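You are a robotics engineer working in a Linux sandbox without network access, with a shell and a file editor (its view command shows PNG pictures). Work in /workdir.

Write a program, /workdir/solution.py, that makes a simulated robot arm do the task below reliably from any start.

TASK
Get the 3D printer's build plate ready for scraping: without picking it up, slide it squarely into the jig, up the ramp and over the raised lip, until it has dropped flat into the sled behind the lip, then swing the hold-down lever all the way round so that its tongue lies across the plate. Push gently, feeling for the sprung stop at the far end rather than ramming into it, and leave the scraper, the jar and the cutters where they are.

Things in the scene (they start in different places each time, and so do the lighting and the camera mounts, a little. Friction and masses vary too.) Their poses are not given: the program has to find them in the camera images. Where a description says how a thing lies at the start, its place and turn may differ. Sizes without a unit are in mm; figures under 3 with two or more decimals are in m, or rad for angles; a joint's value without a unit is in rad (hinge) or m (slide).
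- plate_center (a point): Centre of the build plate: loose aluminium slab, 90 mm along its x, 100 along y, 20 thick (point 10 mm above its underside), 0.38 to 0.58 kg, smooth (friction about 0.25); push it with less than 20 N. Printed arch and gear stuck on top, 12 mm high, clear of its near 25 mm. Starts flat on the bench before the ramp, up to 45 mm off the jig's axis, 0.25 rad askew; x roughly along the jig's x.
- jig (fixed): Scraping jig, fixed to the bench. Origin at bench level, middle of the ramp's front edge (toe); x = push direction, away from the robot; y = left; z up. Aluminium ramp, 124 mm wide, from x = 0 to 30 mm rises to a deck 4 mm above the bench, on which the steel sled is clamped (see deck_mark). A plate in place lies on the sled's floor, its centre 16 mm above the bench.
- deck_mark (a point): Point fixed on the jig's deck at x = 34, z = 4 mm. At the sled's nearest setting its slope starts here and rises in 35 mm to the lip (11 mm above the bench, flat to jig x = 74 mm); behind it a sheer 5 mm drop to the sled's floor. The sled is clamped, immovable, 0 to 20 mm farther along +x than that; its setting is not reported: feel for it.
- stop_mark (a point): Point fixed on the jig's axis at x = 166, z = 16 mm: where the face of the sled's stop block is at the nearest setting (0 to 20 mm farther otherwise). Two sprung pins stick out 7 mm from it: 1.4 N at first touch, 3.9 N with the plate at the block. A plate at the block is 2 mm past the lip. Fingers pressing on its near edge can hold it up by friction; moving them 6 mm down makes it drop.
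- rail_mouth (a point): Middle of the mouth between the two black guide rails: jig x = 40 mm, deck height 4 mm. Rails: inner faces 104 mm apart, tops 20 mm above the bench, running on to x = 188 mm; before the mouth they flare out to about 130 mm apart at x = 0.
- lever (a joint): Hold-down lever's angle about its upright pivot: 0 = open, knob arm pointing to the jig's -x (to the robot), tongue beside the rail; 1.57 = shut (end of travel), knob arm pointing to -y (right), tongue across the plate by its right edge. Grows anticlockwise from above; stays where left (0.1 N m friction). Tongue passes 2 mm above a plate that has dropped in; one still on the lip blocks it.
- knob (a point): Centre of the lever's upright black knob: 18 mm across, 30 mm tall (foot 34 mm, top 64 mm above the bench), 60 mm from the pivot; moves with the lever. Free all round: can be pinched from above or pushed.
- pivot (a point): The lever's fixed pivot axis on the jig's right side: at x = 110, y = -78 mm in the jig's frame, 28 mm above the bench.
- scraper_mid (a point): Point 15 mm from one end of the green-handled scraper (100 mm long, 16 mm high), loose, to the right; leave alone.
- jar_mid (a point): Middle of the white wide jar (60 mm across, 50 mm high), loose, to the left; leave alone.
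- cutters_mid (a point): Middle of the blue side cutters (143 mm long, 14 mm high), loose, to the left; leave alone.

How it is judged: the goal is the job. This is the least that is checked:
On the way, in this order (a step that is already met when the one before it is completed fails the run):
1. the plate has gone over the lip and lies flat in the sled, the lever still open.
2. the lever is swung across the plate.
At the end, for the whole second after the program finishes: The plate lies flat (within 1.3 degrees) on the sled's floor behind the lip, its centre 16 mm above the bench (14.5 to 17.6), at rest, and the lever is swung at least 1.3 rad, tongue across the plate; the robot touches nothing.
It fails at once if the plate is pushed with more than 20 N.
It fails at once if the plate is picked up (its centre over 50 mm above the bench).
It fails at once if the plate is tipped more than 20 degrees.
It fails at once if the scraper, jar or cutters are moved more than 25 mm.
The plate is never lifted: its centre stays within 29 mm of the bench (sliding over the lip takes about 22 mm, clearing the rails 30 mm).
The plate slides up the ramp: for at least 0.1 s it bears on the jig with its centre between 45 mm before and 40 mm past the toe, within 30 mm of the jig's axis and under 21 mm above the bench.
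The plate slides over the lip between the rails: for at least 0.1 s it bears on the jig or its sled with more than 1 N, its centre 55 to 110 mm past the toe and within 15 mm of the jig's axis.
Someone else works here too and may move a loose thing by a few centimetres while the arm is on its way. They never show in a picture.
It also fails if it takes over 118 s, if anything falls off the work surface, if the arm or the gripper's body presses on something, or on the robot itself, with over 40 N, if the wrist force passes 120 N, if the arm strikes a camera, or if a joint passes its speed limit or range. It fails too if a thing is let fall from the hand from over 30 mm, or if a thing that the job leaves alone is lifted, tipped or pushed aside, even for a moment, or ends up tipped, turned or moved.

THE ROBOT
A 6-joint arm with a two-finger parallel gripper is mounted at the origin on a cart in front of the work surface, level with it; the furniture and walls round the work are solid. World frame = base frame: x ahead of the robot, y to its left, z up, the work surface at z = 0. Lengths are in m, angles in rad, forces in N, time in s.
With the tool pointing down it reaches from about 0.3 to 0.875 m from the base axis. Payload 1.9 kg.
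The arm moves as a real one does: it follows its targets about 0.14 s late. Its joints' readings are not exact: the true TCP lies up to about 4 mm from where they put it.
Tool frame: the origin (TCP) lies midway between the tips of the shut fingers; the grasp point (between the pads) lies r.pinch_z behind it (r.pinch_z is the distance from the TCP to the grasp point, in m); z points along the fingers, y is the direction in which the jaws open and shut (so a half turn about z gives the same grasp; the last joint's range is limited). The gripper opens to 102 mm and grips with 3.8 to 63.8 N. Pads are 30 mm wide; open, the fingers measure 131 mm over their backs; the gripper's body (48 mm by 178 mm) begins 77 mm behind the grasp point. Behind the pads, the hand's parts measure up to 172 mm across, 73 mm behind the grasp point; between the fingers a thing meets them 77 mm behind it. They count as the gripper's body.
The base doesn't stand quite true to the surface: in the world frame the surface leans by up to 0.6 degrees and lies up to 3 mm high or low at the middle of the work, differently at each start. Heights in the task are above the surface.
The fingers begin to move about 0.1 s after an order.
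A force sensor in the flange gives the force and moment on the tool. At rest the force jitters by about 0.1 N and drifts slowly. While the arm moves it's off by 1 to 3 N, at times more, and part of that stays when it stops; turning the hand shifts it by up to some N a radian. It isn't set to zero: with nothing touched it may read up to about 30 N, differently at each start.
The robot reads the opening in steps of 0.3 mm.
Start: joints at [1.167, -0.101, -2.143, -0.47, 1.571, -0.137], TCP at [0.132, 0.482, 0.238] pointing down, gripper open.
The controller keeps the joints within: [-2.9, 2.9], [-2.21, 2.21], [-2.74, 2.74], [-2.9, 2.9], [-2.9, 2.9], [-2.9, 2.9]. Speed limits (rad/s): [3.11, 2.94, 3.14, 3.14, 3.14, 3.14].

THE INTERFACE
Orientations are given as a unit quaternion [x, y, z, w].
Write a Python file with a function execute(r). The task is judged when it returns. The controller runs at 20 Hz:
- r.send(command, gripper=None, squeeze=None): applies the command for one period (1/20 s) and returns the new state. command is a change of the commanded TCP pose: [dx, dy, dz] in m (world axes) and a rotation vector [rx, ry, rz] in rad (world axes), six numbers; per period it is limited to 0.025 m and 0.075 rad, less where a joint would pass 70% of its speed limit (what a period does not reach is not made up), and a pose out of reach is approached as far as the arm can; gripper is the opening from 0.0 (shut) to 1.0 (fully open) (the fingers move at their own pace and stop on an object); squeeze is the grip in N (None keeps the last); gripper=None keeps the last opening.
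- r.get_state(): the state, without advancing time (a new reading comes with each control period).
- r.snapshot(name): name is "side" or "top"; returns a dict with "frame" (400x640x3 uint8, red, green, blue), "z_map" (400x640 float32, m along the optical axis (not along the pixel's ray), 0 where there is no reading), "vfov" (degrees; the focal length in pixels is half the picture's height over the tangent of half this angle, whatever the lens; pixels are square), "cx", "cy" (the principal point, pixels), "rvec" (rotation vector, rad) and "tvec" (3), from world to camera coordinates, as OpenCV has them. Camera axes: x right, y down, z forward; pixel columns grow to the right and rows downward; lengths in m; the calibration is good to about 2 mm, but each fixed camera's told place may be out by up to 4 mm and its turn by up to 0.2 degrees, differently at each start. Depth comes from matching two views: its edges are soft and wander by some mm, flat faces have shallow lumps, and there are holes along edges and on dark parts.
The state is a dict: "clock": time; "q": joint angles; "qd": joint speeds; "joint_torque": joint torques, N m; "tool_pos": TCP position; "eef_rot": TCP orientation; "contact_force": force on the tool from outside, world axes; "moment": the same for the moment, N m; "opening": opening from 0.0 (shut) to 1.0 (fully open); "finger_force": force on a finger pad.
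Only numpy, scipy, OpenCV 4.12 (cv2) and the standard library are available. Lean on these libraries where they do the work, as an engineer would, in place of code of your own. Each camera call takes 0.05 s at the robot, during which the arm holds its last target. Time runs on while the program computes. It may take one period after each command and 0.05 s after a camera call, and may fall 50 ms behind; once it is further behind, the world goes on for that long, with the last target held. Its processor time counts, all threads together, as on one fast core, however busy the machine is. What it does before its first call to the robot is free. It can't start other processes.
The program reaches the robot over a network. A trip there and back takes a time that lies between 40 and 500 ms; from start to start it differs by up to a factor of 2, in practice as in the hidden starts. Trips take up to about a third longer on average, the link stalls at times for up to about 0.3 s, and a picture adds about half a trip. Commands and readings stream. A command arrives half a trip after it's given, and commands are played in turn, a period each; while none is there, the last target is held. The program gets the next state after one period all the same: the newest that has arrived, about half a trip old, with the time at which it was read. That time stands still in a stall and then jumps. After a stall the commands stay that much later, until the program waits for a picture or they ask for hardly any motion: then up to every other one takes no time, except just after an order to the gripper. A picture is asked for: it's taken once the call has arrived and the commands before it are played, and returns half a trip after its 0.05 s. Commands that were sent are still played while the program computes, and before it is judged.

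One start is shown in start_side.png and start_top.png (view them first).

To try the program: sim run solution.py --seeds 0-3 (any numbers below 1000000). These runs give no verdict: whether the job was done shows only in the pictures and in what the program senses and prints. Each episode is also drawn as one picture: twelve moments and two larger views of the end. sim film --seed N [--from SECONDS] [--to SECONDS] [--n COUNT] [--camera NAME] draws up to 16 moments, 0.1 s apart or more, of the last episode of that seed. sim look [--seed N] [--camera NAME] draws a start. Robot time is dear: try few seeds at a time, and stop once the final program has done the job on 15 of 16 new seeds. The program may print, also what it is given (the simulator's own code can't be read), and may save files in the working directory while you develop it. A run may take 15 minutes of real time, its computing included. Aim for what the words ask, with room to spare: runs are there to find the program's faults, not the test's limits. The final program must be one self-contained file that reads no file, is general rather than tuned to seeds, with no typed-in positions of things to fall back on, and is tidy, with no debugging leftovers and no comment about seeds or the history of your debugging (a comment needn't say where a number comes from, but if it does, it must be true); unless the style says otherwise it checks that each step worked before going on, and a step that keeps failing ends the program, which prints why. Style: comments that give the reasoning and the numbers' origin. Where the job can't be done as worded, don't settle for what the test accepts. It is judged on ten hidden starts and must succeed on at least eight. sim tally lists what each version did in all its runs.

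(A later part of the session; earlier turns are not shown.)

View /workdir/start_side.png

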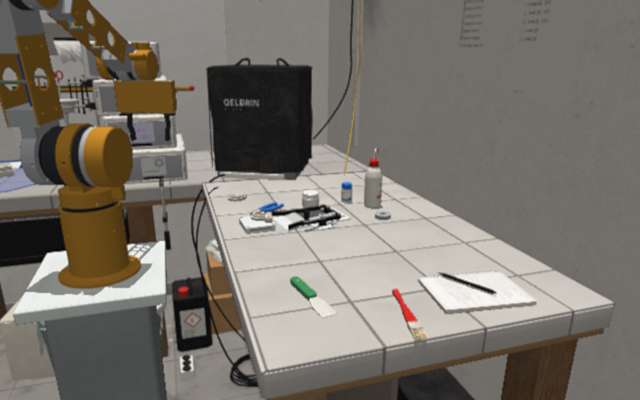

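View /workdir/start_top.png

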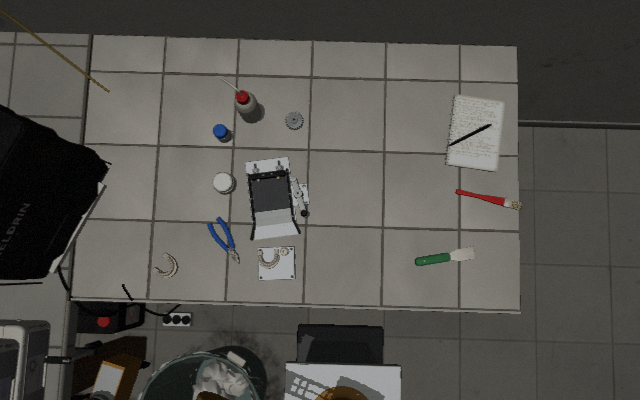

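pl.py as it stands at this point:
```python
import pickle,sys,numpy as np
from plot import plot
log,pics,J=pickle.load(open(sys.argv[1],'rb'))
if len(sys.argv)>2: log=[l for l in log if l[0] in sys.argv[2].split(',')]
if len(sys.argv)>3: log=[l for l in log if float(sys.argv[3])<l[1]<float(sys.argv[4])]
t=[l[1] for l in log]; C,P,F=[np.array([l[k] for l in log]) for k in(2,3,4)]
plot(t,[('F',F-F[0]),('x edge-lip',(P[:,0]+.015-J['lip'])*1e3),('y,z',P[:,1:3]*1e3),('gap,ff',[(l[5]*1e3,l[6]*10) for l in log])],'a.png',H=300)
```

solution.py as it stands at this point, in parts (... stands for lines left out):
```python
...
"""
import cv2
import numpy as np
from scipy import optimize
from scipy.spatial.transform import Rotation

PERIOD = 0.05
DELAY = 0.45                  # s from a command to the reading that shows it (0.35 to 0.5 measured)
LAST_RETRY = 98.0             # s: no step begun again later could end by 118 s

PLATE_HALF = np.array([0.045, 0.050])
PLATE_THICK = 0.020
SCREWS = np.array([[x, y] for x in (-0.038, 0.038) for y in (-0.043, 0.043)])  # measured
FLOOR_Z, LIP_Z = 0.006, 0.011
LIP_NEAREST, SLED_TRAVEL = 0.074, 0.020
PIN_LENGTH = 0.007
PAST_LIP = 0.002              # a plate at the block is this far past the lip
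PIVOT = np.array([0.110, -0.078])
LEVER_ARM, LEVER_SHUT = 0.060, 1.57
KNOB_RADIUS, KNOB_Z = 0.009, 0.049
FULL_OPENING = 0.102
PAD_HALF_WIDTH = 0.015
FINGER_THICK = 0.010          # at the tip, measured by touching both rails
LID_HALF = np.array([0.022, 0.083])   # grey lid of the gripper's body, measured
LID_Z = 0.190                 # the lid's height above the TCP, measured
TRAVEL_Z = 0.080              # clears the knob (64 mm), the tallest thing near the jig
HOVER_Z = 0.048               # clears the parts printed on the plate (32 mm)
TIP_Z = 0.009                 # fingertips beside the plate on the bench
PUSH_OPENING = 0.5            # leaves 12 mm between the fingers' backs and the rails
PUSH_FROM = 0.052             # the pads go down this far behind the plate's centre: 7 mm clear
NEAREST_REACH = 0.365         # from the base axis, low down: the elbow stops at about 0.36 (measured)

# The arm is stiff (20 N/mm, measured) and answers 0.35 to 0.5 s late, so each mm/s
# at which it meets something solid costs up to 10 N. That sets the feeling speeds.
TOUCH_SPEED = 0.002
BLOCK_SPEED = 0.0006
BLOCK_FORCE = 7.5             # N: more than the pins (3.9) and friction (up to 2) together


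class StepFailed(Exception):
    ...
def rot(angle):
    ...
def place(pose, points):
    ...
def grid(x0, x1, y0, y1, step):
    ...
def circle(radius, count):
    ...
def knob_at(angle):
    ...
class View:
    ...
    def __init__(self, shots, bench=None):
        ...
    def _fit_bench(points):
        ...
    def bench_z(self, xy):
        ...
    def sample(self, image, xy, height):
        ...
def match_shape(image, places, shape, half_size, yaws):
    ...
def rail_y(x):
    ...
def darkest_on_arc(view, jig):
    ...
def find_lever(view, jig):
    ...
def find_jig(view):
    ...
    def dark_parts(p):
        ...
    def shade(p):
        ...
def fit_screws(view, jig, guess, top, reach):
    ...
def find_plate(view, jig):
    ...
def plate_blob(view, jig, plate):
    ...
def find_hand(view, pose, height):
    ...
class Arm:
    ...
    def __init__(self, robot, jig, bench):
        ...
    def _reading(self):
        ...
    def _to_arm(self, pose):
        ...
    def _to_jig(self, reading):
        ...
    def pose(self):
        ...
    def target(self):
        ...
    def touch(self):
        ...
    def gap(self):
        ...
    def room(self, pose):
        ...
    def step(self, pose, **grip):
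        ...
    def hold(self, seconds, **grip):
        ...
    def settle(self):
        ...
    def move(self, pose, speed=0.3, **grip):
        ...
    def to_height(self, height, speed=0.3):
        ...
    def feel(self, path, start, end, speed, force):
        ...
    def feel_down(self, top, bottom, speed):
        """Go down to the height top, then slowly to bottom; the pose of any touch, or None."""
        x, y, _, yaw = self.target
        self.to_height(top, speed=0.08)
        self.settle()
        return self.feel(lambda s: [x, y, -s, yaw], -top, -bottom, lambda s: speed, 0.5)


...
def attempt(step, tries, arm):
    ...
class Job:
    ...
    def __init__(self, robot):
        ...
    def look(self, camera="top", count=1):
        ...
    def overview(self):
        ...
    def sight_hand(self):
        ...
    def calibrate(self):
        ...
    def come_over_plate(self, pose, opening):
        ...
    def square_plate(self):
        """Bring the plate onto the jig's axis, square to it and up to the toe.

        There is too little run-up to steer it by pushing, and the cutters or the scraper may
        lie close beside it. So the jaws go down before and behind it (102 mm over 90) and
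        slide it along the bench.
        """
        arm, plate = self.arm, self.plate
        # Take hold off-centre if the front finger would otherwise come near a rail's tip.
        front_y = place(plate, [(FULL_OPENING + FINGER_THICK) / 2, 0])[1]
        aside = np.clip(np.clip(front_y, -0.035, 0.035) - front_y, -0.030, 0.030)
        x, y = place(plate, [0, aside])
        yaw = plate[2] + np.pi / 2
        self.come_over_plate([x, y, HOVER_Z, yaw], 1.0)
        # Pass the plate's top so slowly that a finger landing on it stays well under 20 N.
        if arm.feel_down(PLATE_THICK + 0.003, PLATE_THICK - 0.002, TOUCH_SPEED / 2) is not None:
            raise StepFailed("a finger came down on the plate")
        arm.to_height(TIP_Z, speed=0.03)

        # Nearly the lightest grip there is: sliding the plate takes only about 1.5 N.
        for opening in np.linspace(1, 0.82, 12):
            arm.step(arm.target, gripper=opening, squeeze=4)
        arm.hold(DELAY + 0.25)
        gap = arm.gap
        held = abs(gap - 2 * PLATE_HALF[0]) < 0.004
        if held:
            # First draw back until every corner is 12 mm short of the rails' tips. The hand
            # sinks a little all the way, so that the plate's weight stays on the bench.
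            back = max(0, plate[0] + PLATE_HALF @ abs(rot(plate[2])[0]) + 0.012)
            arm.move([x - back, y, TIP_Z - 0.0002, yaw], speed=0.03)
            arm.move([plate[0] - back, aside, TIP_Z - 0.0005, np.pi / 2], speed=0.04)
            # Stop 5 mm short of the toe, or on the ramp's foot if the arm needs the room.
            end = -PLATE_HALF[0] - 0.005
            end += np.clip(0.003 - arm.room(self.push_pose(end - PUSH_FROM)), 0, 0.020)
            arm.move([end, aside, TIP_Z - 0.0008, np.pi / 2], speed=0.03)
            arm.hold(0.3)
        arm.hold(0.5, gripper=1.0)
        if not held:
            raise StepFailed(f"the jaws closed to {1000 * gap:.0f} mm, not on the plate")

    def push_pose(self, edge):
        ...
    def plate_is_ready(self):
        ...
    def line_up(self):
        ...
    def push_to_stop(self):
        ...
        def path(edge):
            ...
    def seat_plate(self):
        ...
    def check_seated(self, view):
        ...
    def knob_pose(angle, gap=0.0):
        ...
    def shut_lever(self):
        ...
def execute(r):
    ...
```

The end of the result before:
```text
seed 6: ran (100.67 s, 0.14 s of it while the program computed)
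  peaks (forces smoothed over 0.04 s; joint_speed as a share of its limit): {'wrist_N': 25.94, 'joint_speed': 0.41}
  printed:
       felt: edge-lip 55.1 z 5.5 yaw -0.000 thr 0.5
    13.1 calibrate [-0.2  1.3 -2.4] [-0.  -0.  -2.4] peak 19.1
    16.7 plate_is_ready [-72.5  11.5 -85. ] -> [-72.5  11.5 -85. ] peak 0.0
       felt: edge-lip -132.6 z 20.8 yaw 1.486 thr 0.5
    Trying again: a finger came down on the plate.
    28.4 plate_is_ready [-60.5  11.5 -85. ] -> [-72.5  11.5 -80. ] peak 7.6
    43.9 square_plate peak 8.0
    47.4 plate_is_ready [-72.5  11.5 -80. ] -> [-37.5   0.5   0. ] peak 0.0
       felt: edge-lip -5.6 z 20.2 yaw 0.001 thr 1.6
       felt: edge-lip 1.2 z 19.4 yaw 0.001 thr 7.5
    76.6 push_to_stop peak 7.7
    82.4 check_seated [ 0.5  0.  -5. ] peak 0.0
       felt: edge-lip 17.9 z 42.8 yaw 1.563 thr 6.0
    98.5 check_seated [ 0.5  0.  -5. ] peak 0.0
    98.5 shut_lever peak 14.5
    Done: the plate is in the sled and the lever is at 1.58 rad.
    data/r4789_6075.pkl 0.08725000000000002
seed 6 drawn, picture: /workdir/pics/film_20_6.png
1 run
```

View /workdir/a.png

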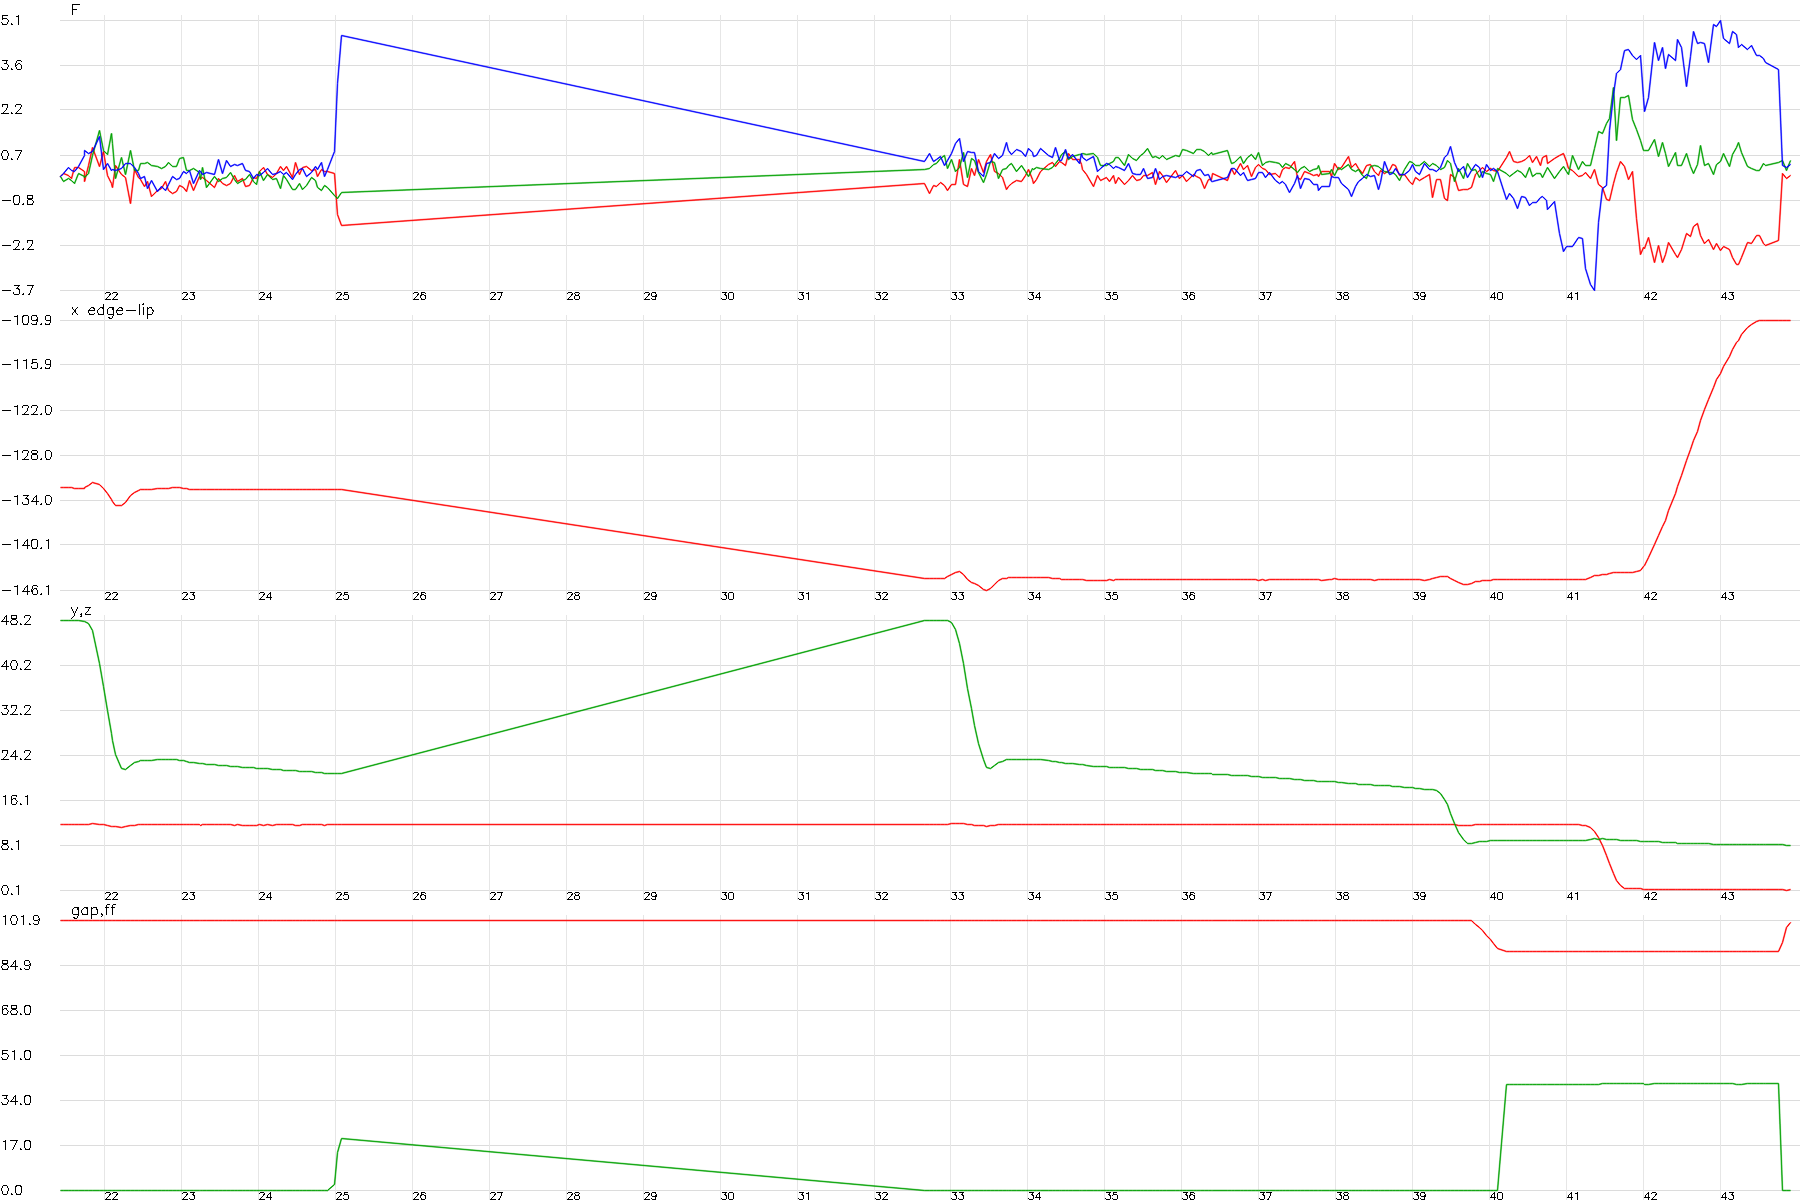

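```bash
cd /workdir; python3 - <<'E'
s=open('solution.py').read()
def rep(a,b):
    global s
    assert s.count(a)==1,a
    s=s.replace(a,b)
rep("        self.to_height(top, speed=0.08)\n","        self.to_height(top, speed=0.03)       # any faster and the arm overshoots by over 1 mm\n")
rep("TIP_Z - 0.0002, yaw], speed=0.03)","TIP_Z - 0.0006, yaw], speed=0.03)")
rep("TIP_Z - 0.0005, np.pi / 2], speed=0.04)","TIP_Z - 0.0010, np.pi / 2], speed=0.03)")
rep("TIP_Z - 0.0008","TIP_Z - 0.0014")
rep("any faster and the arm overshoots by over 1 mm","slowly, or the arm overshoots")
rep("(0.35 to 0.5 measured)","(about 0.4, measured)")
rep("answers 0.35 to 0.5 s late, so each mm/s\n# at which it meets something solid costs up to 10 N. That sets the feeling speeds.","answers late, so each mm/s at which\n# it meets something solid costs up to 10 N. That sets the feeling speeds.")
open('solution.py','w').write(s)
E
sed -n '1,50p;235,600p' solution.py; cat solution.py wrap.txt > dev.py; sim run dev.py --seeds 10; python3 pl.py $(ls -t data/r*|head -1) square_plate
```

View /workdir/a.png

```text
"""Slide the build plate into the scraping jig and shut the hold-down lever.

1. Find the jig, the sled's lip and the lever with the top camera.
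2. Tie the arm to the camera: sight the gripper's lid, touch the sled's floor.
3. Square the plate on the jig's axis, sliding it on the bench in a light pinch.
4. Push it in with two fingers, feel for the sprung stop, and let it drop.
5. Push the knob round to the end of its travel.

Lengths are in m. Poses are (x, y, height, yaw) in the jig's frame unless noted.
Dimensions are the task's, except those marked as measured.
"""
import cv2
import numpy as np
from scipy import optimize
from scipy.spatial.transform import Rotation

PERIOD = 0.05
DELAY = 0.45                  # s from a command to the reading that shows it (about 0.4, measured)
LAST_RETRY = 98.0             # s: no step begun again later could end by 118 s

PLATE_HALF = np.array([0.045, 0.050])
PLATE_THICK = 0.020
SCREWS = np.array([[x, y] for x in (-0.038, 0.038) for y in (-0.043, 0.043)])  # measured
FLOOR_Z, LIP_Z = 0.006, 0.011
LIP_NEAREST, SLED_TRAVEL = 0.074, 0.020
PIN_LENGTH = 0.007
PAST_LIP = 0.002              # a plate at the block is this far past the lip
PIVOT = np.array([0.110, -0.078])
LEVER_ARM, LEVER_SHUT = 0.060, 1.57
KNOB_RADIUS, KNOB_Z = 0.009, 0.049

FULL_OPENING = 0.102
PAD_HALF_WIDTH = 0.015
FINGER_THICK = 0.010          # at the tip, measured by touching both rails
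LID_HALF = np.array([0.022, 0.083])   # grey lid of the gripper's body, measured
LID_Z = 0.190                 # the lid's height above the TCP, measured
TRAVEL_Z = 0.080              # clears the knob (64 mm), the tallest thing near the jig
HOVER_Z = 0.048               # clears the parts printed on the plate (32 mm)
TIP_Z = 0.009                 # fingertips beside the plate on the bench
PUSH_OPENING = 0.5            # leaves 12 mm between the fingers' backs and the rails
PUSH_FROM = 0.052             # the pads go down this far behind the plate's centre: 7 mm clear
NEAREST_REACH = 0.365         # from the base axis, low down: the elbow stops at about 0.36 (measured)

# The arm is stiff (20 N/mm, measured) and answers late, so each mm/s at which
# it meets something solid costs up to 10 N. That sets the feeling speeds.
TOUCH_SPEED = 0.002
BLOCK_SPEED = 0.0006
BLOCK_FORCE = 7.5             # N: more than the pins (3.9) and friction (up to 2) together


                              0.076, np.arange(-0.69, 0.7, 0.03))
    if score < 0.7:
        raise StepFailed(f"the plate is not to be seen before the ramp (match {score:.2f})")
    return fit_screws(view, jig, pose, PLATE_THICK, 0.006)


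def plate_blob(view, jig, plate):
    """Mean place of all that is plate-high round the plate: a cheap test for its being moved."""
    near = np.linalg.norm(view.xy - place(jig, plate[:2]), axis=-1) < 0.085
    return view.xy[near & (view.height > 0.012) & (view.height < 0.030)].mean(axis=0)


def find_hand(view, pose, height):
    """Where the camera sees the TCP (world x, y, height), given the arm's own idea of it.

    The mark is the edge between the grey lid and its orange rim, away from the wrist.
    A colour ratio shows it equally well in light and shade.
    """
    red, blue = view.rgb[..., 0], view.rgb[..., 2]
    orange = np.clip((red - blue) / (red + blue + 1), 0.15, 0.45)
    edge = [(x, y, np.sign(x), 0) for x in (-LID_HALF[0], LID_HALF[0])
            for y in np.arange(0.052, LID_HALF[1], 0.002)]
    edge += [(x, LID_HALF[1], 0, 1) for x in np.arange(-0.020, 0.021, 0.002)]
    edge = np.vstack([edge, -np.array(edge)])
    outside, inside = (edge[:, :2] + d * edge[:, 2:] for d in (0.0012, -0.0012))
    lid = height + LID_Z
    shift = np.zeros(2)
    for reach, step in ((0.018, 0.001), (0.0015, 0.00025)):
        shifts = shift + grid(-reach, reach, -reach, reach, step).reshape(-1, 1, 2)
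        scores = (view.sample(orange, place(pose, outside + shifts), lid)
                  - view.sample(orange, place(pose, inside + shifts), lid)).mean(axis=1)
        shift = shifts[scores.argmax(), 0]
    if scores.max() < 0.06:
        raise StepFailed(f"the gripper's lid is not to be seen (contrast {scores.max():.2f})")
    patch = grid(-0.010, 0.010, 0.055, 0.072, 0.002)
    seen = view.sample(view.height, place(pose, np.vstack([patch, -patch]) + shift), lid)
    return np.r_[place(pose, shift), np.median(seen) - LID_Z]


# ---------------------------------------------------------------- moving

class Arm:
    """Moves the downward-pointing hand in the jig's frame, as the camera sees that frame."""

    def __init__(self, robot, jig, bench):
        self.robot, self.jig, self.bench = robot, jig, bench
        self.error = np.zeros(3)      # true (seen or felt) TCP minus the arm's reading
        self.state = robot.get_state()
        self.fresh = True             # whether the last period brought a new reading
        self.command = self._reading()

    def _reading(self):
        x_axis = Rotation.from_quat(self.state["eef_rot"]).apply([1, 0, 0])
        return np.r_[self.state["tool_pos"], np.arctan2(x_axis[1], x_axis[0])]

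    def _to_arm(self, pose):
        xy = place(self.jig, pose[:2])
        z = xy @ self.bench[:2] + self.bench[2] + pose[2]
        return np.r_[np.r_[xy, z] - self.error, pose[3] + self.jig[2]]

    def _to_jig(self, reading):
        x, y, z = reading[:3] + self.error
        xy = np.array([x, y])
        return np.r_[(xy - self.jig[:2]) @ rot(self.jig[2]),
                     z - xy @ self.bench[:2] - self.bench[2], reading[3] - self.jig[2]]

    @property
    def pose(self):
        return self._to_jig(self._reading())

    @property
    def target(self):
        return self._to_jig(self.command)

    @property
    def touch(self):
        """Force with which the fingers bear on something, on any of their faces.

        The reading is the mean of the two fingers. Unlike the wrist's it needs no zero,
        and it does not shift as the hand turns.
        """
        return 2 * self.state["finger_force"]

    @property
    def gap(self):
        return self.state["opening"] * FULL_OPENING

    def room(self, pose):
        """How far a low pose lies outside the ring round the base that the arm cannot reach."""
        return np.linalg.norm(self._to_arm(pose)[:2]) - NEAREST_REACH

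    def step(self, pose, **grip):
        change = self._to_arm(pose) - self.command
        clock = self.state["clock"]
        self.state = self.robot.send([*change[:3], 0, 0, change[3]], **grip)
        self.command = self.command + change
        self.fresh = self.state["clock"] > clock

    def hold(self, seconds, **grip):
        for _ in range(round(seconds / PERIOD)):
            self.step(self.target, **grip)

    def settle(self):
        """Wait until the late readings show the arm at rest, and take out what it is off by.

        Commands are changes of pose, so small shortfalls in fast moves would add up.
        """
        target, still = self.target, 0
        for _ in range(80):
            self.step(target)
            miss = np.linalg.norm((self._reading() - self.command)[:3])
            still = still + self.fresh if abs(self.state["qd"]).max() < 0.012 else 0
            if still >= 2 and miss < 0.006:
                break
        else:
            raise StepFailed(f"the arm stays {1000 * miss:.0f} mm off its target")
        if miss > 0.0008:
            self.command = self._reading()
            self.step(target)
            self.hold(DELAY)

    def move(self, pose, speed=0.3, **grip):
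        """Straight move with a smooth start and stop (at most 0.7 m/s2 and 1.2 rad/s)."""
        start = self.target
        change = np.asarray(pose) - start
        length = np.linalg.norm(change[:3])
        seconds = max(1.5 * length / speed, np.sqrt(6 * length / 0.7), 1.5 * abs(change[3]) / 1.2, 0.2)
        for u in np.linspace(0, 1, int(seconds / PERIOD) + 2)[1:]:
            self.step(start + change * u * u * (3 - 2 * u), **grip)

    def to_height(self, height, speed=0.3):
        x, y, _, yaw = self.target
        self.move([x, y, height, yaw], speed)

    def feel(self, path, start, end, speed, force):
        """Follow path(s) from start to end at speed(s) until the fingers bear with a force.

        Returns the pose at which they did, having taken back the commands that were still on
        their way, or None. It pauses while the link stalls, so that it never runs on blind.
        """
        s = start
        while s < end:
            if self.fresh:
                s = min(end, s + PERIOD * speed(s))
            self.step(np.asarray(path(s)))
            if self.touch > force:
                contact = self.pose
                self.step(np.asarray(path(s - DELAY * speed(s))))
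                return contact
        return None

    def feel_down(self, top, bottom, speed):
        """Go down to the height top, then slowly to bottom; the pose of any touch, or None."""
        x, y, _, yaw = self.target
        self.to_height(top, speed=0.03)       # slowly, or the arm overshoots
        self.settle()
        return self.feel(lambda s: [x, y, -s, yaw], -top, -bottom, lambda s: speed, 0.5)


# ---------------------------------------------------------------- the job

def attempt(step, tries, arm):
    """Run a step, which checks its own result, again if it fails while there is time."""
    for left in range(tries - 1, -1, -1):
        try:
            return step()
        except StepFailed as failure:
            if left == 0 or arm.state["clock"] > LAST_RETRY:
                raise
            print(f"Trying again: {failure}.")


class Job:
    """The steps of the task, and what has been found out so far."""

    def __init__(self, robot):
        self.robot = robot
        view = View([robot.snapshot("top") for _ in range(2)])
        self.bench = view.bench
        self.jig, self.lip = find_jig(view)
        self.plate = find_plate(view, self.jig)
        self.lever = find_lever(view, self.jig)
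        self.arm = Arm(robot, self.jig, self.bench)
        self.sled_error = None        # the arm's error over the sled

    def look(self, camera="top", count=1):
        return View([self.robot.snapshot(camera) for _ in range(count)], self.bench)

    def overview(self):
        """Look with the hand drawn back towards the base, where it hides neither plate nor jig.

        The hand goes up as well, because only higher up does the elbow fold far enough.
        """
        toe = self.jig[:2]
        x, y = (0.32 * toe / np.linalg.norm(toe) - toe) @ rot(self.jig[2])
        self.arm.to_height(max(TRAVEL_Z, self.arm.target[2]))
        self.arm.move([x, y, 0.20, 0])
        self.arm.settle()
        return self.look(count=2)

    def sight_hand(self):
        """Correct the arm's x and y by the camera; returns by how much depth puts it higher."""
        self.arm.settle()
        view = self.look()
        x, y, height, yaw = self.arm.pose
        told = place(self.jig, [x, y])
        seen = find_hand(view, np.r_[told, yaw + self.jig[2]], height)
        self.arm.error[:2] += seen[:2] - told
        return seen[2] - height

    def calibrate(self):
        """Camera and arm disagree by up to about 10 mm, and the job leaves only 5 or 6."""
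        arm = self.arm
        arm.move([self.lip + 0.040, 0, TRAVEL_Z + 0.020, 0], speed=0.4, gripper=0.4)
        arm.to_height(0.040)
        arm.error[2] += self.sight_hand()
        # Depth gives the height to about 3 mm; the sled's floor gives it exactly.
        arm.move([self.lip + 0.040, 0, 0.030, 0])
        contact = arm.feel_down(FLOOR_Z + 0.006, FLOOR_Z - 0.008, TOUCH_SPEED)
        if contact is None:
            raise StepFailed("the fingers did not find the sled's floor")
        arm.error[2] += FLOOR_Z - contact[2]
        self.sled_error = arm.error.copy()
        # The error differs by a millimetre or two from place to place: sight it at the plate too.
        arm.to_height(HOVER_Z)
        arm.move([*self.plate[:2], HOVER_Z, 0])
        self.sight_hand()

    def come_over_plate(self, pose, opening):
        """Go to a pose from which the hand hides the plate; the side camera keeps watch on it."""
        before = plate_blob(self.look("side"), self.jig, self.plate)
        self.arm.move(pose, gripper=opening, squeeze=20)
        self.arm.settle()
        # The blob jitters by up to 7 mm between pictures (measured).
        if np.linalg.norm(plate_blob(self.look("side"), self.jig, self.plate) - before) > 0.012:
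            raise StepFailed("the plate was moved while the hand came")

    def square_plate(self):
        """Bring the plate onto the jig's axis, square to it and up to the toe.

        There is too little run-up to steer it by pushing, and the cutters or the scraper may
        lie close beside it. So the jaws go down before and behind it (102 mm over 90) and
        slide it along the bench.
        """
        arm, plate = self.arm, self.plate
        # Take hold off-centre if the front finger would otherwise come near a rail's tip.
        front_y = place(plate, [(FULL_OPENING + FINGER_THICK) / 2, 0])[1]
        aside = np.clip(np.clip(front_y, -0.035, 0.035) - front_y, -0.030, 0.030)
        x, y = place(plate, [0, aside])
        yaw = plate[2] + np.pi / 2
        self.come_over_plate([x, y, HOVER_Z, yaw], 1.0)
        # Pass the plate's top so slowly that a finger landing on it stays well under 20 N.
        if arm.feel_down(PLATE_THICK + 0.003, PLATE_THICK - 0.002, TOUCH_SPEED / 2) is not None:
            raise StepFailed("a finger came down on the plate")
        arm.to_height(TIP_Z, speed=0.03)

        # Nearly the lightest grip there is: sliding the plate takes only about 1.5 N.
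        for opening in np.linspace(1, 0.82, 12):
            arm.step(arm.target, gripper=opening, squeeze=4)
        arm.hold(DELAY + 0.25)
        gap = arm.gap
        held = abs(gap - 2 * PLATE_HALF[0]) < 0.004
        if held:
            # First draw back until every corner is 12 mm short of the rails' tips. The hand
            # sinks a little all the way, so that the plate's weight stays on the bench.
            back = max(0, plate[0] + PLATE_HALF @ abs(rot(plate[2])[0]) + 0.012)
            arm.move([x - back, y, TIP_Z - 0.0006, yaw], speed=0.03)
            arm.move([plate[0] - back, aside, TIP_Z - 0.0010, np.pi / 2], speed=0.03)
            # Stop 5 mm short of the toe, or on the ramp's foot if the arm needs the room.
            end = -PLATE_HALF[0] - 0.005
            end += np.clip(0.003 - arm.room(self.push_pose(end - PUSH_FROM)), 0, 0.020)
            arm.move([end, aside, TIP_Z - 0.0014, np.pi / 2], speed=0.03)
            arm.hold(0.3)
        arm.hold(0.5, gripper=1.0)
        if not held:
            raise StepFailed(f"the jaws closed to {1000 * gap:.0f} mm, not on the plate")

    def push_pose(self, edge):
        """Hand pose that has the pads' front edges at x = edge.

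        The tips rise with the plate's near face (0 to 20 mm up on the bench, 11 to 31 on the
        lip) and end high enough to go 6 mm down and still clear the lip.
        """
        height = np.interp(edge, [0, 0.030, self.lip - 0.020], [TIP_Z, TIP_Z + 0.004, LIP_Z + 0.010])
        return np.array([edge - PAD_HALF_WIDTH, 0, height, 0])

    def plate_is_ready(self):
        """Look afresh: is the plate in line with the jig, with room for the arm behind it?"""
        self.plate = find_plate(self.overview(), self.jig)
        room = self.arm.room(self.push_pose(self.plate[0] - PUSH_FROM))
        # The rails leave 2 mm either side; their flare takes up the little that is allowed here.
        return abs(self.plate[1]) < 0.003 and abs(self.plate[2]) < 0.03 and room > 0

    def line_up(self):
        """End with the plate in line and the hand above the place from which it will push."""
        if not self.plate_is_ready():
            self.square_plate()
            if not self.plate_is_ready():
                raise StepFailed("the plate is not in line with the jig")
        x, y, _, yaw = self.push_pose(self.plate[0] - PUSH_FROM)
        self.come_over_plate([x, y, TRAVEL_Z, yaw], PUSH_OPENING)

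    def push_to_stop(self):
        """Push with two spread fingers, which keep the plate square, as far as the block."""
        arm = self.arm
        start = self.plate[0] - PUSH_FROM
        pins = self.lip + PAST_LIP - PIN_LENGTH       # where the camera expects them to be met
        slow = max(start, pins - 0.004)
        arm.move([*self.push_pose(start)[:2], TRAVEL_Z, 0], gripper=PUSH_OPENING)
        arm.move(self.push_pose(start), speed=0.08)
        arm.settle()

        # Up the ramp and over the lip, changing over to the error sighted above the sled.
        start_error = arm.error.copy()

        def path(edge):
            share = np.clip((edge - start) / (pins - start), 0, 1)
            arm.error = start_error + share * (self.sled_error - start_error)
            return self.push_pose(edge)

        contact = arm.feel(path, start, slow,
                           lambda s: np.interp(s, [slow - 0.008, slow], [0.014, TOUCH_SPEED]),
                           BLOCK_FORCE)
        if contact is not None:
            raise StepFailed("the plate stuck on its way in")

        # The pins add 1.4 N to the friction at first touch.
        contact = arm.feel(path, slow, pins + 0.004, lambda s: TOUCH_SPEED, arm.touch + 0.9)
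        if contact is None:
            raise StepFailed("the sprung pins were not felt")
        pins = min(contact[0] + PAD_HALF_WIDTH, pins + 0.001)

        # Press them in, and creep the last 1.5 mm, since the block behind them is solid.
        contact = arm.feel(self.push_pose, arm.target[0] + PAD_HALF_WIDTH, pins + PIN_LENGTH + 0.004,
                           lambda s: TOUCH_SPEED if s < pins + PIN_LENGTH - 0.0015 else BLOCK_SPEED,
                           BLOCK_FORCE)
        if contact is None:
            raise StepFailed("the block was not felt behind the pins")

    def seat_plate(self):
        """Push the plate in, let it drop behind the lip, and see that it has."""
        arm = self.arm
        try:
            self.push_to_stop()
            arm.to_height(arm.target[2] - 0.006, speed=0.010)
            arm.hold(0.3)
        finally:
            # Should the push have failed, another must begin behind where this one ended.
            self.plate = np.array([arm.target[0] + PAD_HALF_WIDTH + PLATE_HALF[0] - PIN_LENGTH, 0, 0])
            arm.move(arm.target - [0.008, 0, 0, 0], speed=0.012)
        self.check_seated(self.overview())

    def check_seated(self, view):
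        """A plate that has dropped rests against the lip; any other the pins push 5 mm back."""
        seat = np.array([self.lip + PLATE_HALF[0], 0, 0])
        self.plate = fit_screws(view, self.jig, seat, FLOOR_Z + PLATE_THICK, 0.012)
        self.lever = find_lever(view, self.jig)
        if self.plate[0] < seat[0] - 0.0025:
            raise StepFailed("the plate has not dropped behind the lip")

    @staticmethod
    def knob_pose(angle, gap=0.0):
        """Hand pose with the back of the shut fingers flat against the knob's trailing side.

        The tips are 9 mm above the knob's foot. The knob can slide on the 30 mm wide finger,
        so a small error in the pivot's place puts no strain on the lever.
seed 10: ran (90.62 s, 0.11 s of it while the program computed)
  peaks (forces smoothed over 0.04 s; joint_speed as a share of its limit): {'wrist_N': 15.37, 'joint_speed': 0.4}
  printed:
       felt: edge-lip 55.1 z 5.7 yaw -0.000 thr 0.5
    13.8 calibrate [ 0.2  4.3 -4.7] [ 0.8  3.2 -4.7] peak 10.9
    17.1 plate_is_ready [-78.5 -34.1 175. ] -> [-78.5 -34.1 175. ] peak 0.0
    34.8 square_plate peak 8.0
    38.2 plate_is_ready [-78.5 -34.1 175. ] -> [-50.5  -0.5  -5. ] peak 0.0
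       felt: edge-lip -4.6 z 20.3 yaw 0.001 thr 1.7
       felt: edge-lip 2.1 z 19.6 yaw 0.001 thr 7.5
    67.2 push_to_stop peak 7.7
    73.1 check_seated [ 1.  -1.5 -5. ] peak 0.0
       felt: edge-lip 24.4 z 42.8 yaw 1.577 thr 6.0
    88.4 check_seated [ 1.  -1.5 -5. ] peak 0.0
    88.4 shut_lever peak 12.7
    Done: the plate is in the sled and the lever is at 1.58 rad.
    data/r5373_5331.pkl 0.08175000000000002
seed 10 drawn, picture: /workdir/pics/film_21_10.png
1 run
```

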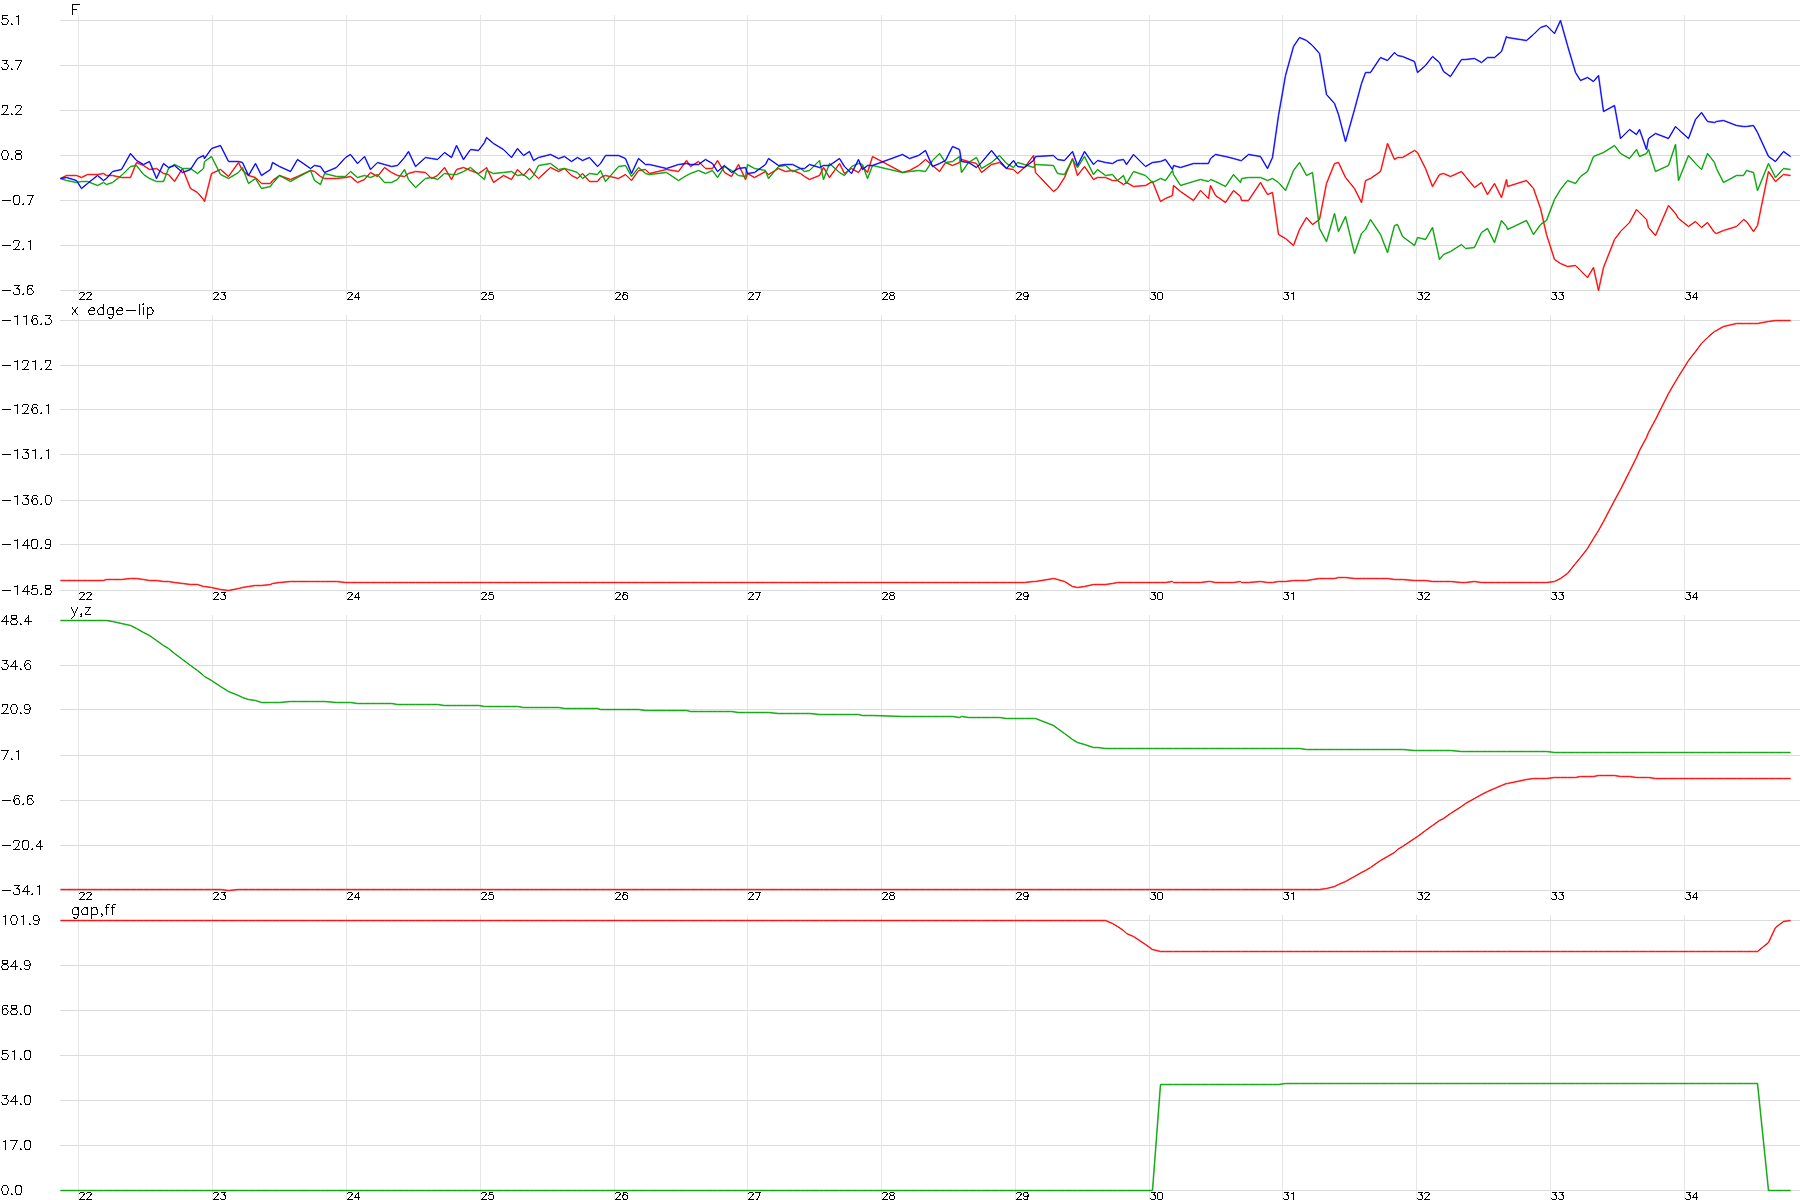

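```bash
cd /workdir; sed -i 's/# s: no step begun again later could end by 118 s/# s: a retry begun any later would risk the 118 s limit/' solution.py; sim run solution.py --seeds 100-103; sim run solution.py --seeds 104-107
```

```text
seed 100: ran (91.96 s, 0.12 s of it while the program computed)
  peaks (forces smoothed over 0.04 s; joint_speed as a share of its limit): {'wrist_N': 18.72, 'joint_speed': 0.41}
  printed:
    Done: the plate is in the sled and the lever is at 1.58 rad.
seed 101: ran (91.11 s, 0.15 s of it while the program computed)
  peaks (forces smoothed over 0.04 s; joint_speed as a share of its limit): {'wrist_N': 16.78, 'joint_speed': 0.41}
  printed:
    Done: the plate is in the sled and the lever is at 1.55 rad.
seed 102: ran (91.41 s, 0.07 s of it while the program computed)
  peaks (forces smoothed over 0.04 s; joint_speed as a share of its limit): {'wrist_N': 19.36, 'joint_speed': 0.42}
  printed:
    Done: the plate is in the sled and the lever is at 1.57 rad.
seed 103: ran (87.93 s, 0.14 s of it while the program computed)
  peaks (forces smoothed over 0.04 s; joint_speed as a share of its limit): {'wrist_N': 16.27, 'joint_speed': 0.4}
  printed:
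    Done: the plate is in the sled and the lever is at 1.57 rad.
seed 100 drawn, picture: /workdir/pics/film_25_100.png
seed 101 drawn, picture: /workdir/pics/film_25_101.png
seed 102 drawn, picture: /workdir/pics/film_25_102.png
seed 103 drawn, picture: /workdir/pics/film_25_103.png
4 run
seed 104: ran (90.92 s, 0.22 s of it while the program computed)
  peaks (forces smoothed over 0.04 s; joint_speed as a share of its limit): {'wrist_N': 19.5, 'joint_speed': 0.41}
  printed:
    Done: the plate is in the sled and the lever is at 1.57 rad.
seed 105: ran (90.69 s, 0.16 s of it while the program computed)
  peaks (forces smoothed over 0.04 s; joint_speed as a share of its limit): {'wrist_N': 20.24, 'joint_speed': 0.41}
  printed:
    Done: the plate is in the sled and the lever is at 1.57 rad.
seed 106: ran (89.33 s, 0.12 s of it while the program computed)
  peaks (forces smoothed over 0.04 s; joint_speed as a share of its limit): {'wrist_N': 20.81, 'joint_speed': 0.4}
  printed:
    Done: the plate is in the sled and the lever is at 1.58 rad.
seed 107: ran (85.86 s, 0.16 s of it while the program computed)
  peaks (forces smoothed over 0.04 s; joint_speed as a share of its limit): {'wrist_N': 16.76, 'joint_speed': 0.41}
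  printed:
    Done: the plate is in the sled and the lever is at 1.57 rad.
seed 104 drawn, picture: /workdir/pics/film_29_104.png
seed 105 drawn, picture: /workdir/pics/film_29_105.png
seed 106 drawn, picture: /workdir/pics/film_29_106.png
seed 107 drawn, picture: /workdir/pics/film_29_107.png
4 run
```

```bash
cd /workdir; sim run solution.py --seeds 108-111 | grep -v drawn; sim run solution.py --seeds 112-115 | grep -v drawn; python3 -c "
import cv2,numpy as np,glob
ims=[cv2.resize(cv2.imread(glob.glob('pics/film_*_%d.png'%s)[0])[800:1030,130:480],None,fx=1.4,fy=1.4,interpolation=2) for s in range(100,116)]
cv2.imwrite('a.png',np.vstack([np.hstack(ims[i:i+4]) for i in range(0,16,4)]))"; sim tally
```

View /workdir/a.png

```text
seed 108: ran (88.28 s, 0.17 s of it while the program computed)
  peaks (forces smoothed over 0.04 s; joint_speed as a share of its limit): {'wrist_N': 14.63, 'joint_speed': 0.41}
  printed:
    Done: the plate is in the sled and the lever is at 1.55 rad.
seed 109: ran (85.43 s, 0.23 s of it while the program computed)
  peaks (forces smoothed over 0.04 s; joint_speed as a share of its limit): {'wrist_N': 13.53, 'joint_speed': 0.42}
  printed:
    Done: the plate is in the sled and the lever is at 1.56 rad.
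seed 110: ran (87.78 s, 0.19 s of it while the program computed)
  peaks (forces smoothed over 0.04 s; joint_speed as a share of its limit): {'wrist_N': 15.39, 'joint_speed': 0.41}
  printed:
    Done: the plate is in the sled and the lever is at 1.57 rad.
seed 111: ran (91.06 s, 0.15 s of it while the program computed)
  peaks (forces smoothed over 0.04 s; joint_speed as a share of its limit): {'wrist_N': 20.84, 'joint_speed': 0.41}
  printed:
    Done: the plate is in the sled and the lever is at 1.56 rad.
4 run
seed 112: ran (88.56 s, 0.14 s of it while the program computed)
  peaks (forces smoothed over 0.04 s; joint_speed as a share of its limit): {'wrist_N': 18.68, 'joint_speed': 0.41}
  printed:
    Done: the plate is in the sled and the lever is at 1.56 rad.
seed 113: ran (88.68 s, 0.14 s of it while the program computed)
  peaks (forces smoothed over 0.04 s; joint_speed as a share of its limit): {'wrist_N': 18.9, 'joint_speed': 0.42}
  printed:
    Done: the plate is in the sled and the lever is at 1.58 rad.
seed 114: ran (93.77 s, 0.15 s of it while the program computed)
  peaks (forces smoothed over 0.04 s; joint_speed as a share of its limit): {'wrist_N': 16.73, 'joint_speed': 0.4}
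  printed:
    Done: the plate is in the sled and the lever is at 1.58 rad.
seed 115: ran (88.75 s, 0.28 s of it while the program computed)
  peaks (forces smoothed over 0.04 s; joint_speed as a share of its limit): {'wrist_N': 17.31, 'joint_speed': 0.41}
  printed:
    Done: the plate is in the sled and the lever is at 1.58 rad.
4 run
version 1, cap.py: 6 runs, on seeds 0-5; peak wrist force 0 N, highest fall 0 mm, largest shift of a thing to be left alone 0 mm
version 2, exp1.py: 1 runs, on seeds 1; peak wrist force 72 N, highest fall 0 mm, largest shift of a thing to be left alone 0 mm
version 3, dev.py: 1 runs, on seeds 0; peak wrist force 24 N, highest fall 0 mm, largest shift of a thing to be left alone 0 mm
version 4, dev.py: 1 runs, on seeds 0; peak wrist force 24 N, highest fall 0 mm, largest shift of a thing to be left alone 0 mm
version 5, dev.py: 1 runs, on seeds 0; peak wrist force 23 N, highest fall 0 mm, largest shift of a thing to be left alone 0 mm
version 6, dev.py: 8 runs, on seeds 1-4,6-9; peak wrist force 26 N, highest fall 0 mm, largest shift of a thing to be left alone 0 mm
version 7, fault.py: 1 runs, on seeds 5; peak wrist force 18 N, highest fall 0 mm, largest shift of a thing to be left alone 0 mm
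version 8, fault.py: 1 runs, on seeds 6; peak wrist force 26 N, highest fall 0 mm, largest shift of a thing to be left alone 0 mm
version 9, dev.py: 1 runs, on seeds 10; peak wrist force 15 N, highest fall 0 mm, largest shift of a thing to be left alone 0 mm
version 10, solution.py as it stands: 16 runs, on seeds 100-115; peak wrist force 21 N, highest fall 0 mm, largest shift of a thing to be left alone 0 mm
```

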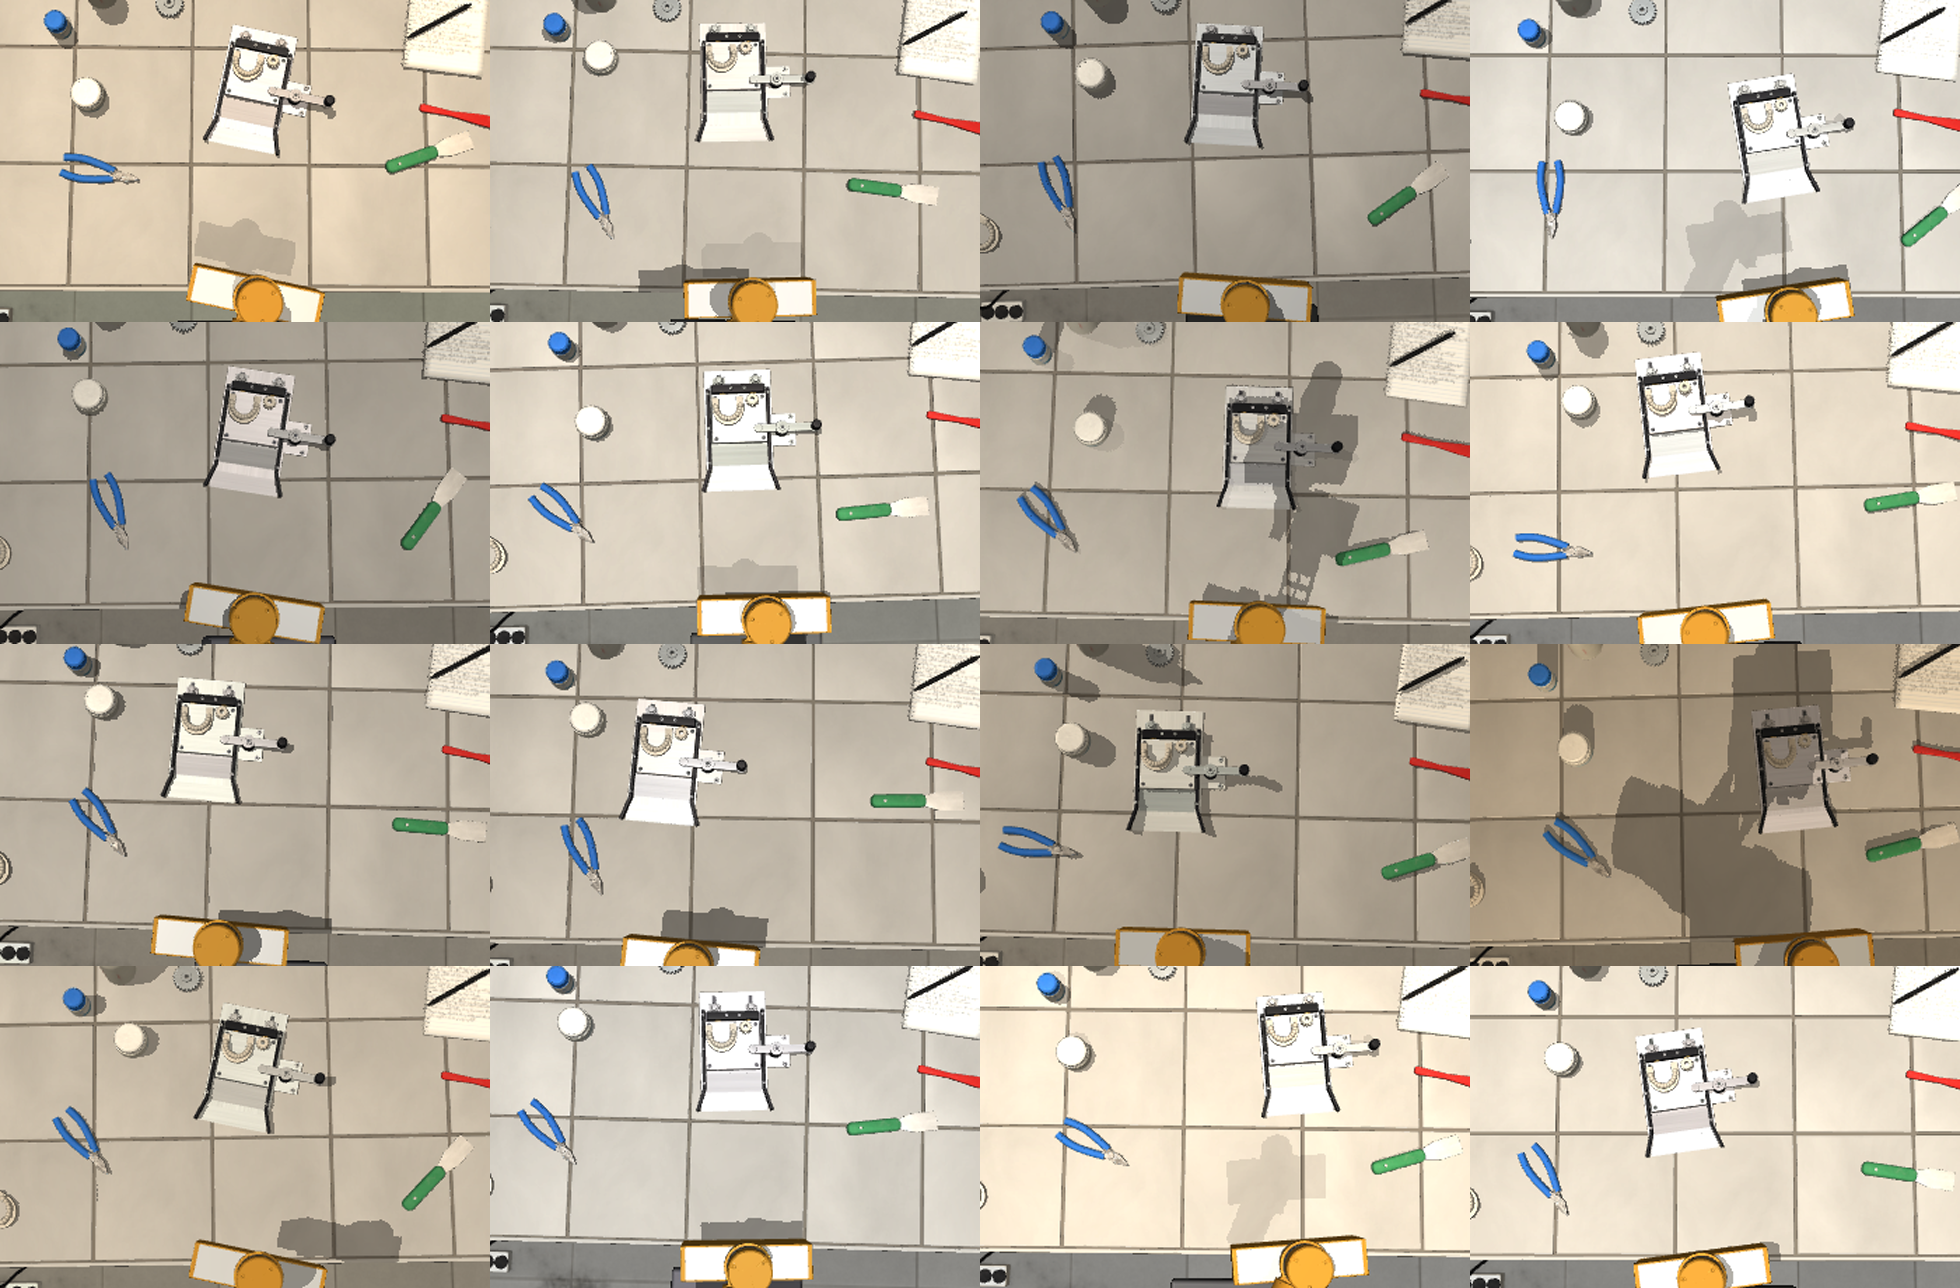

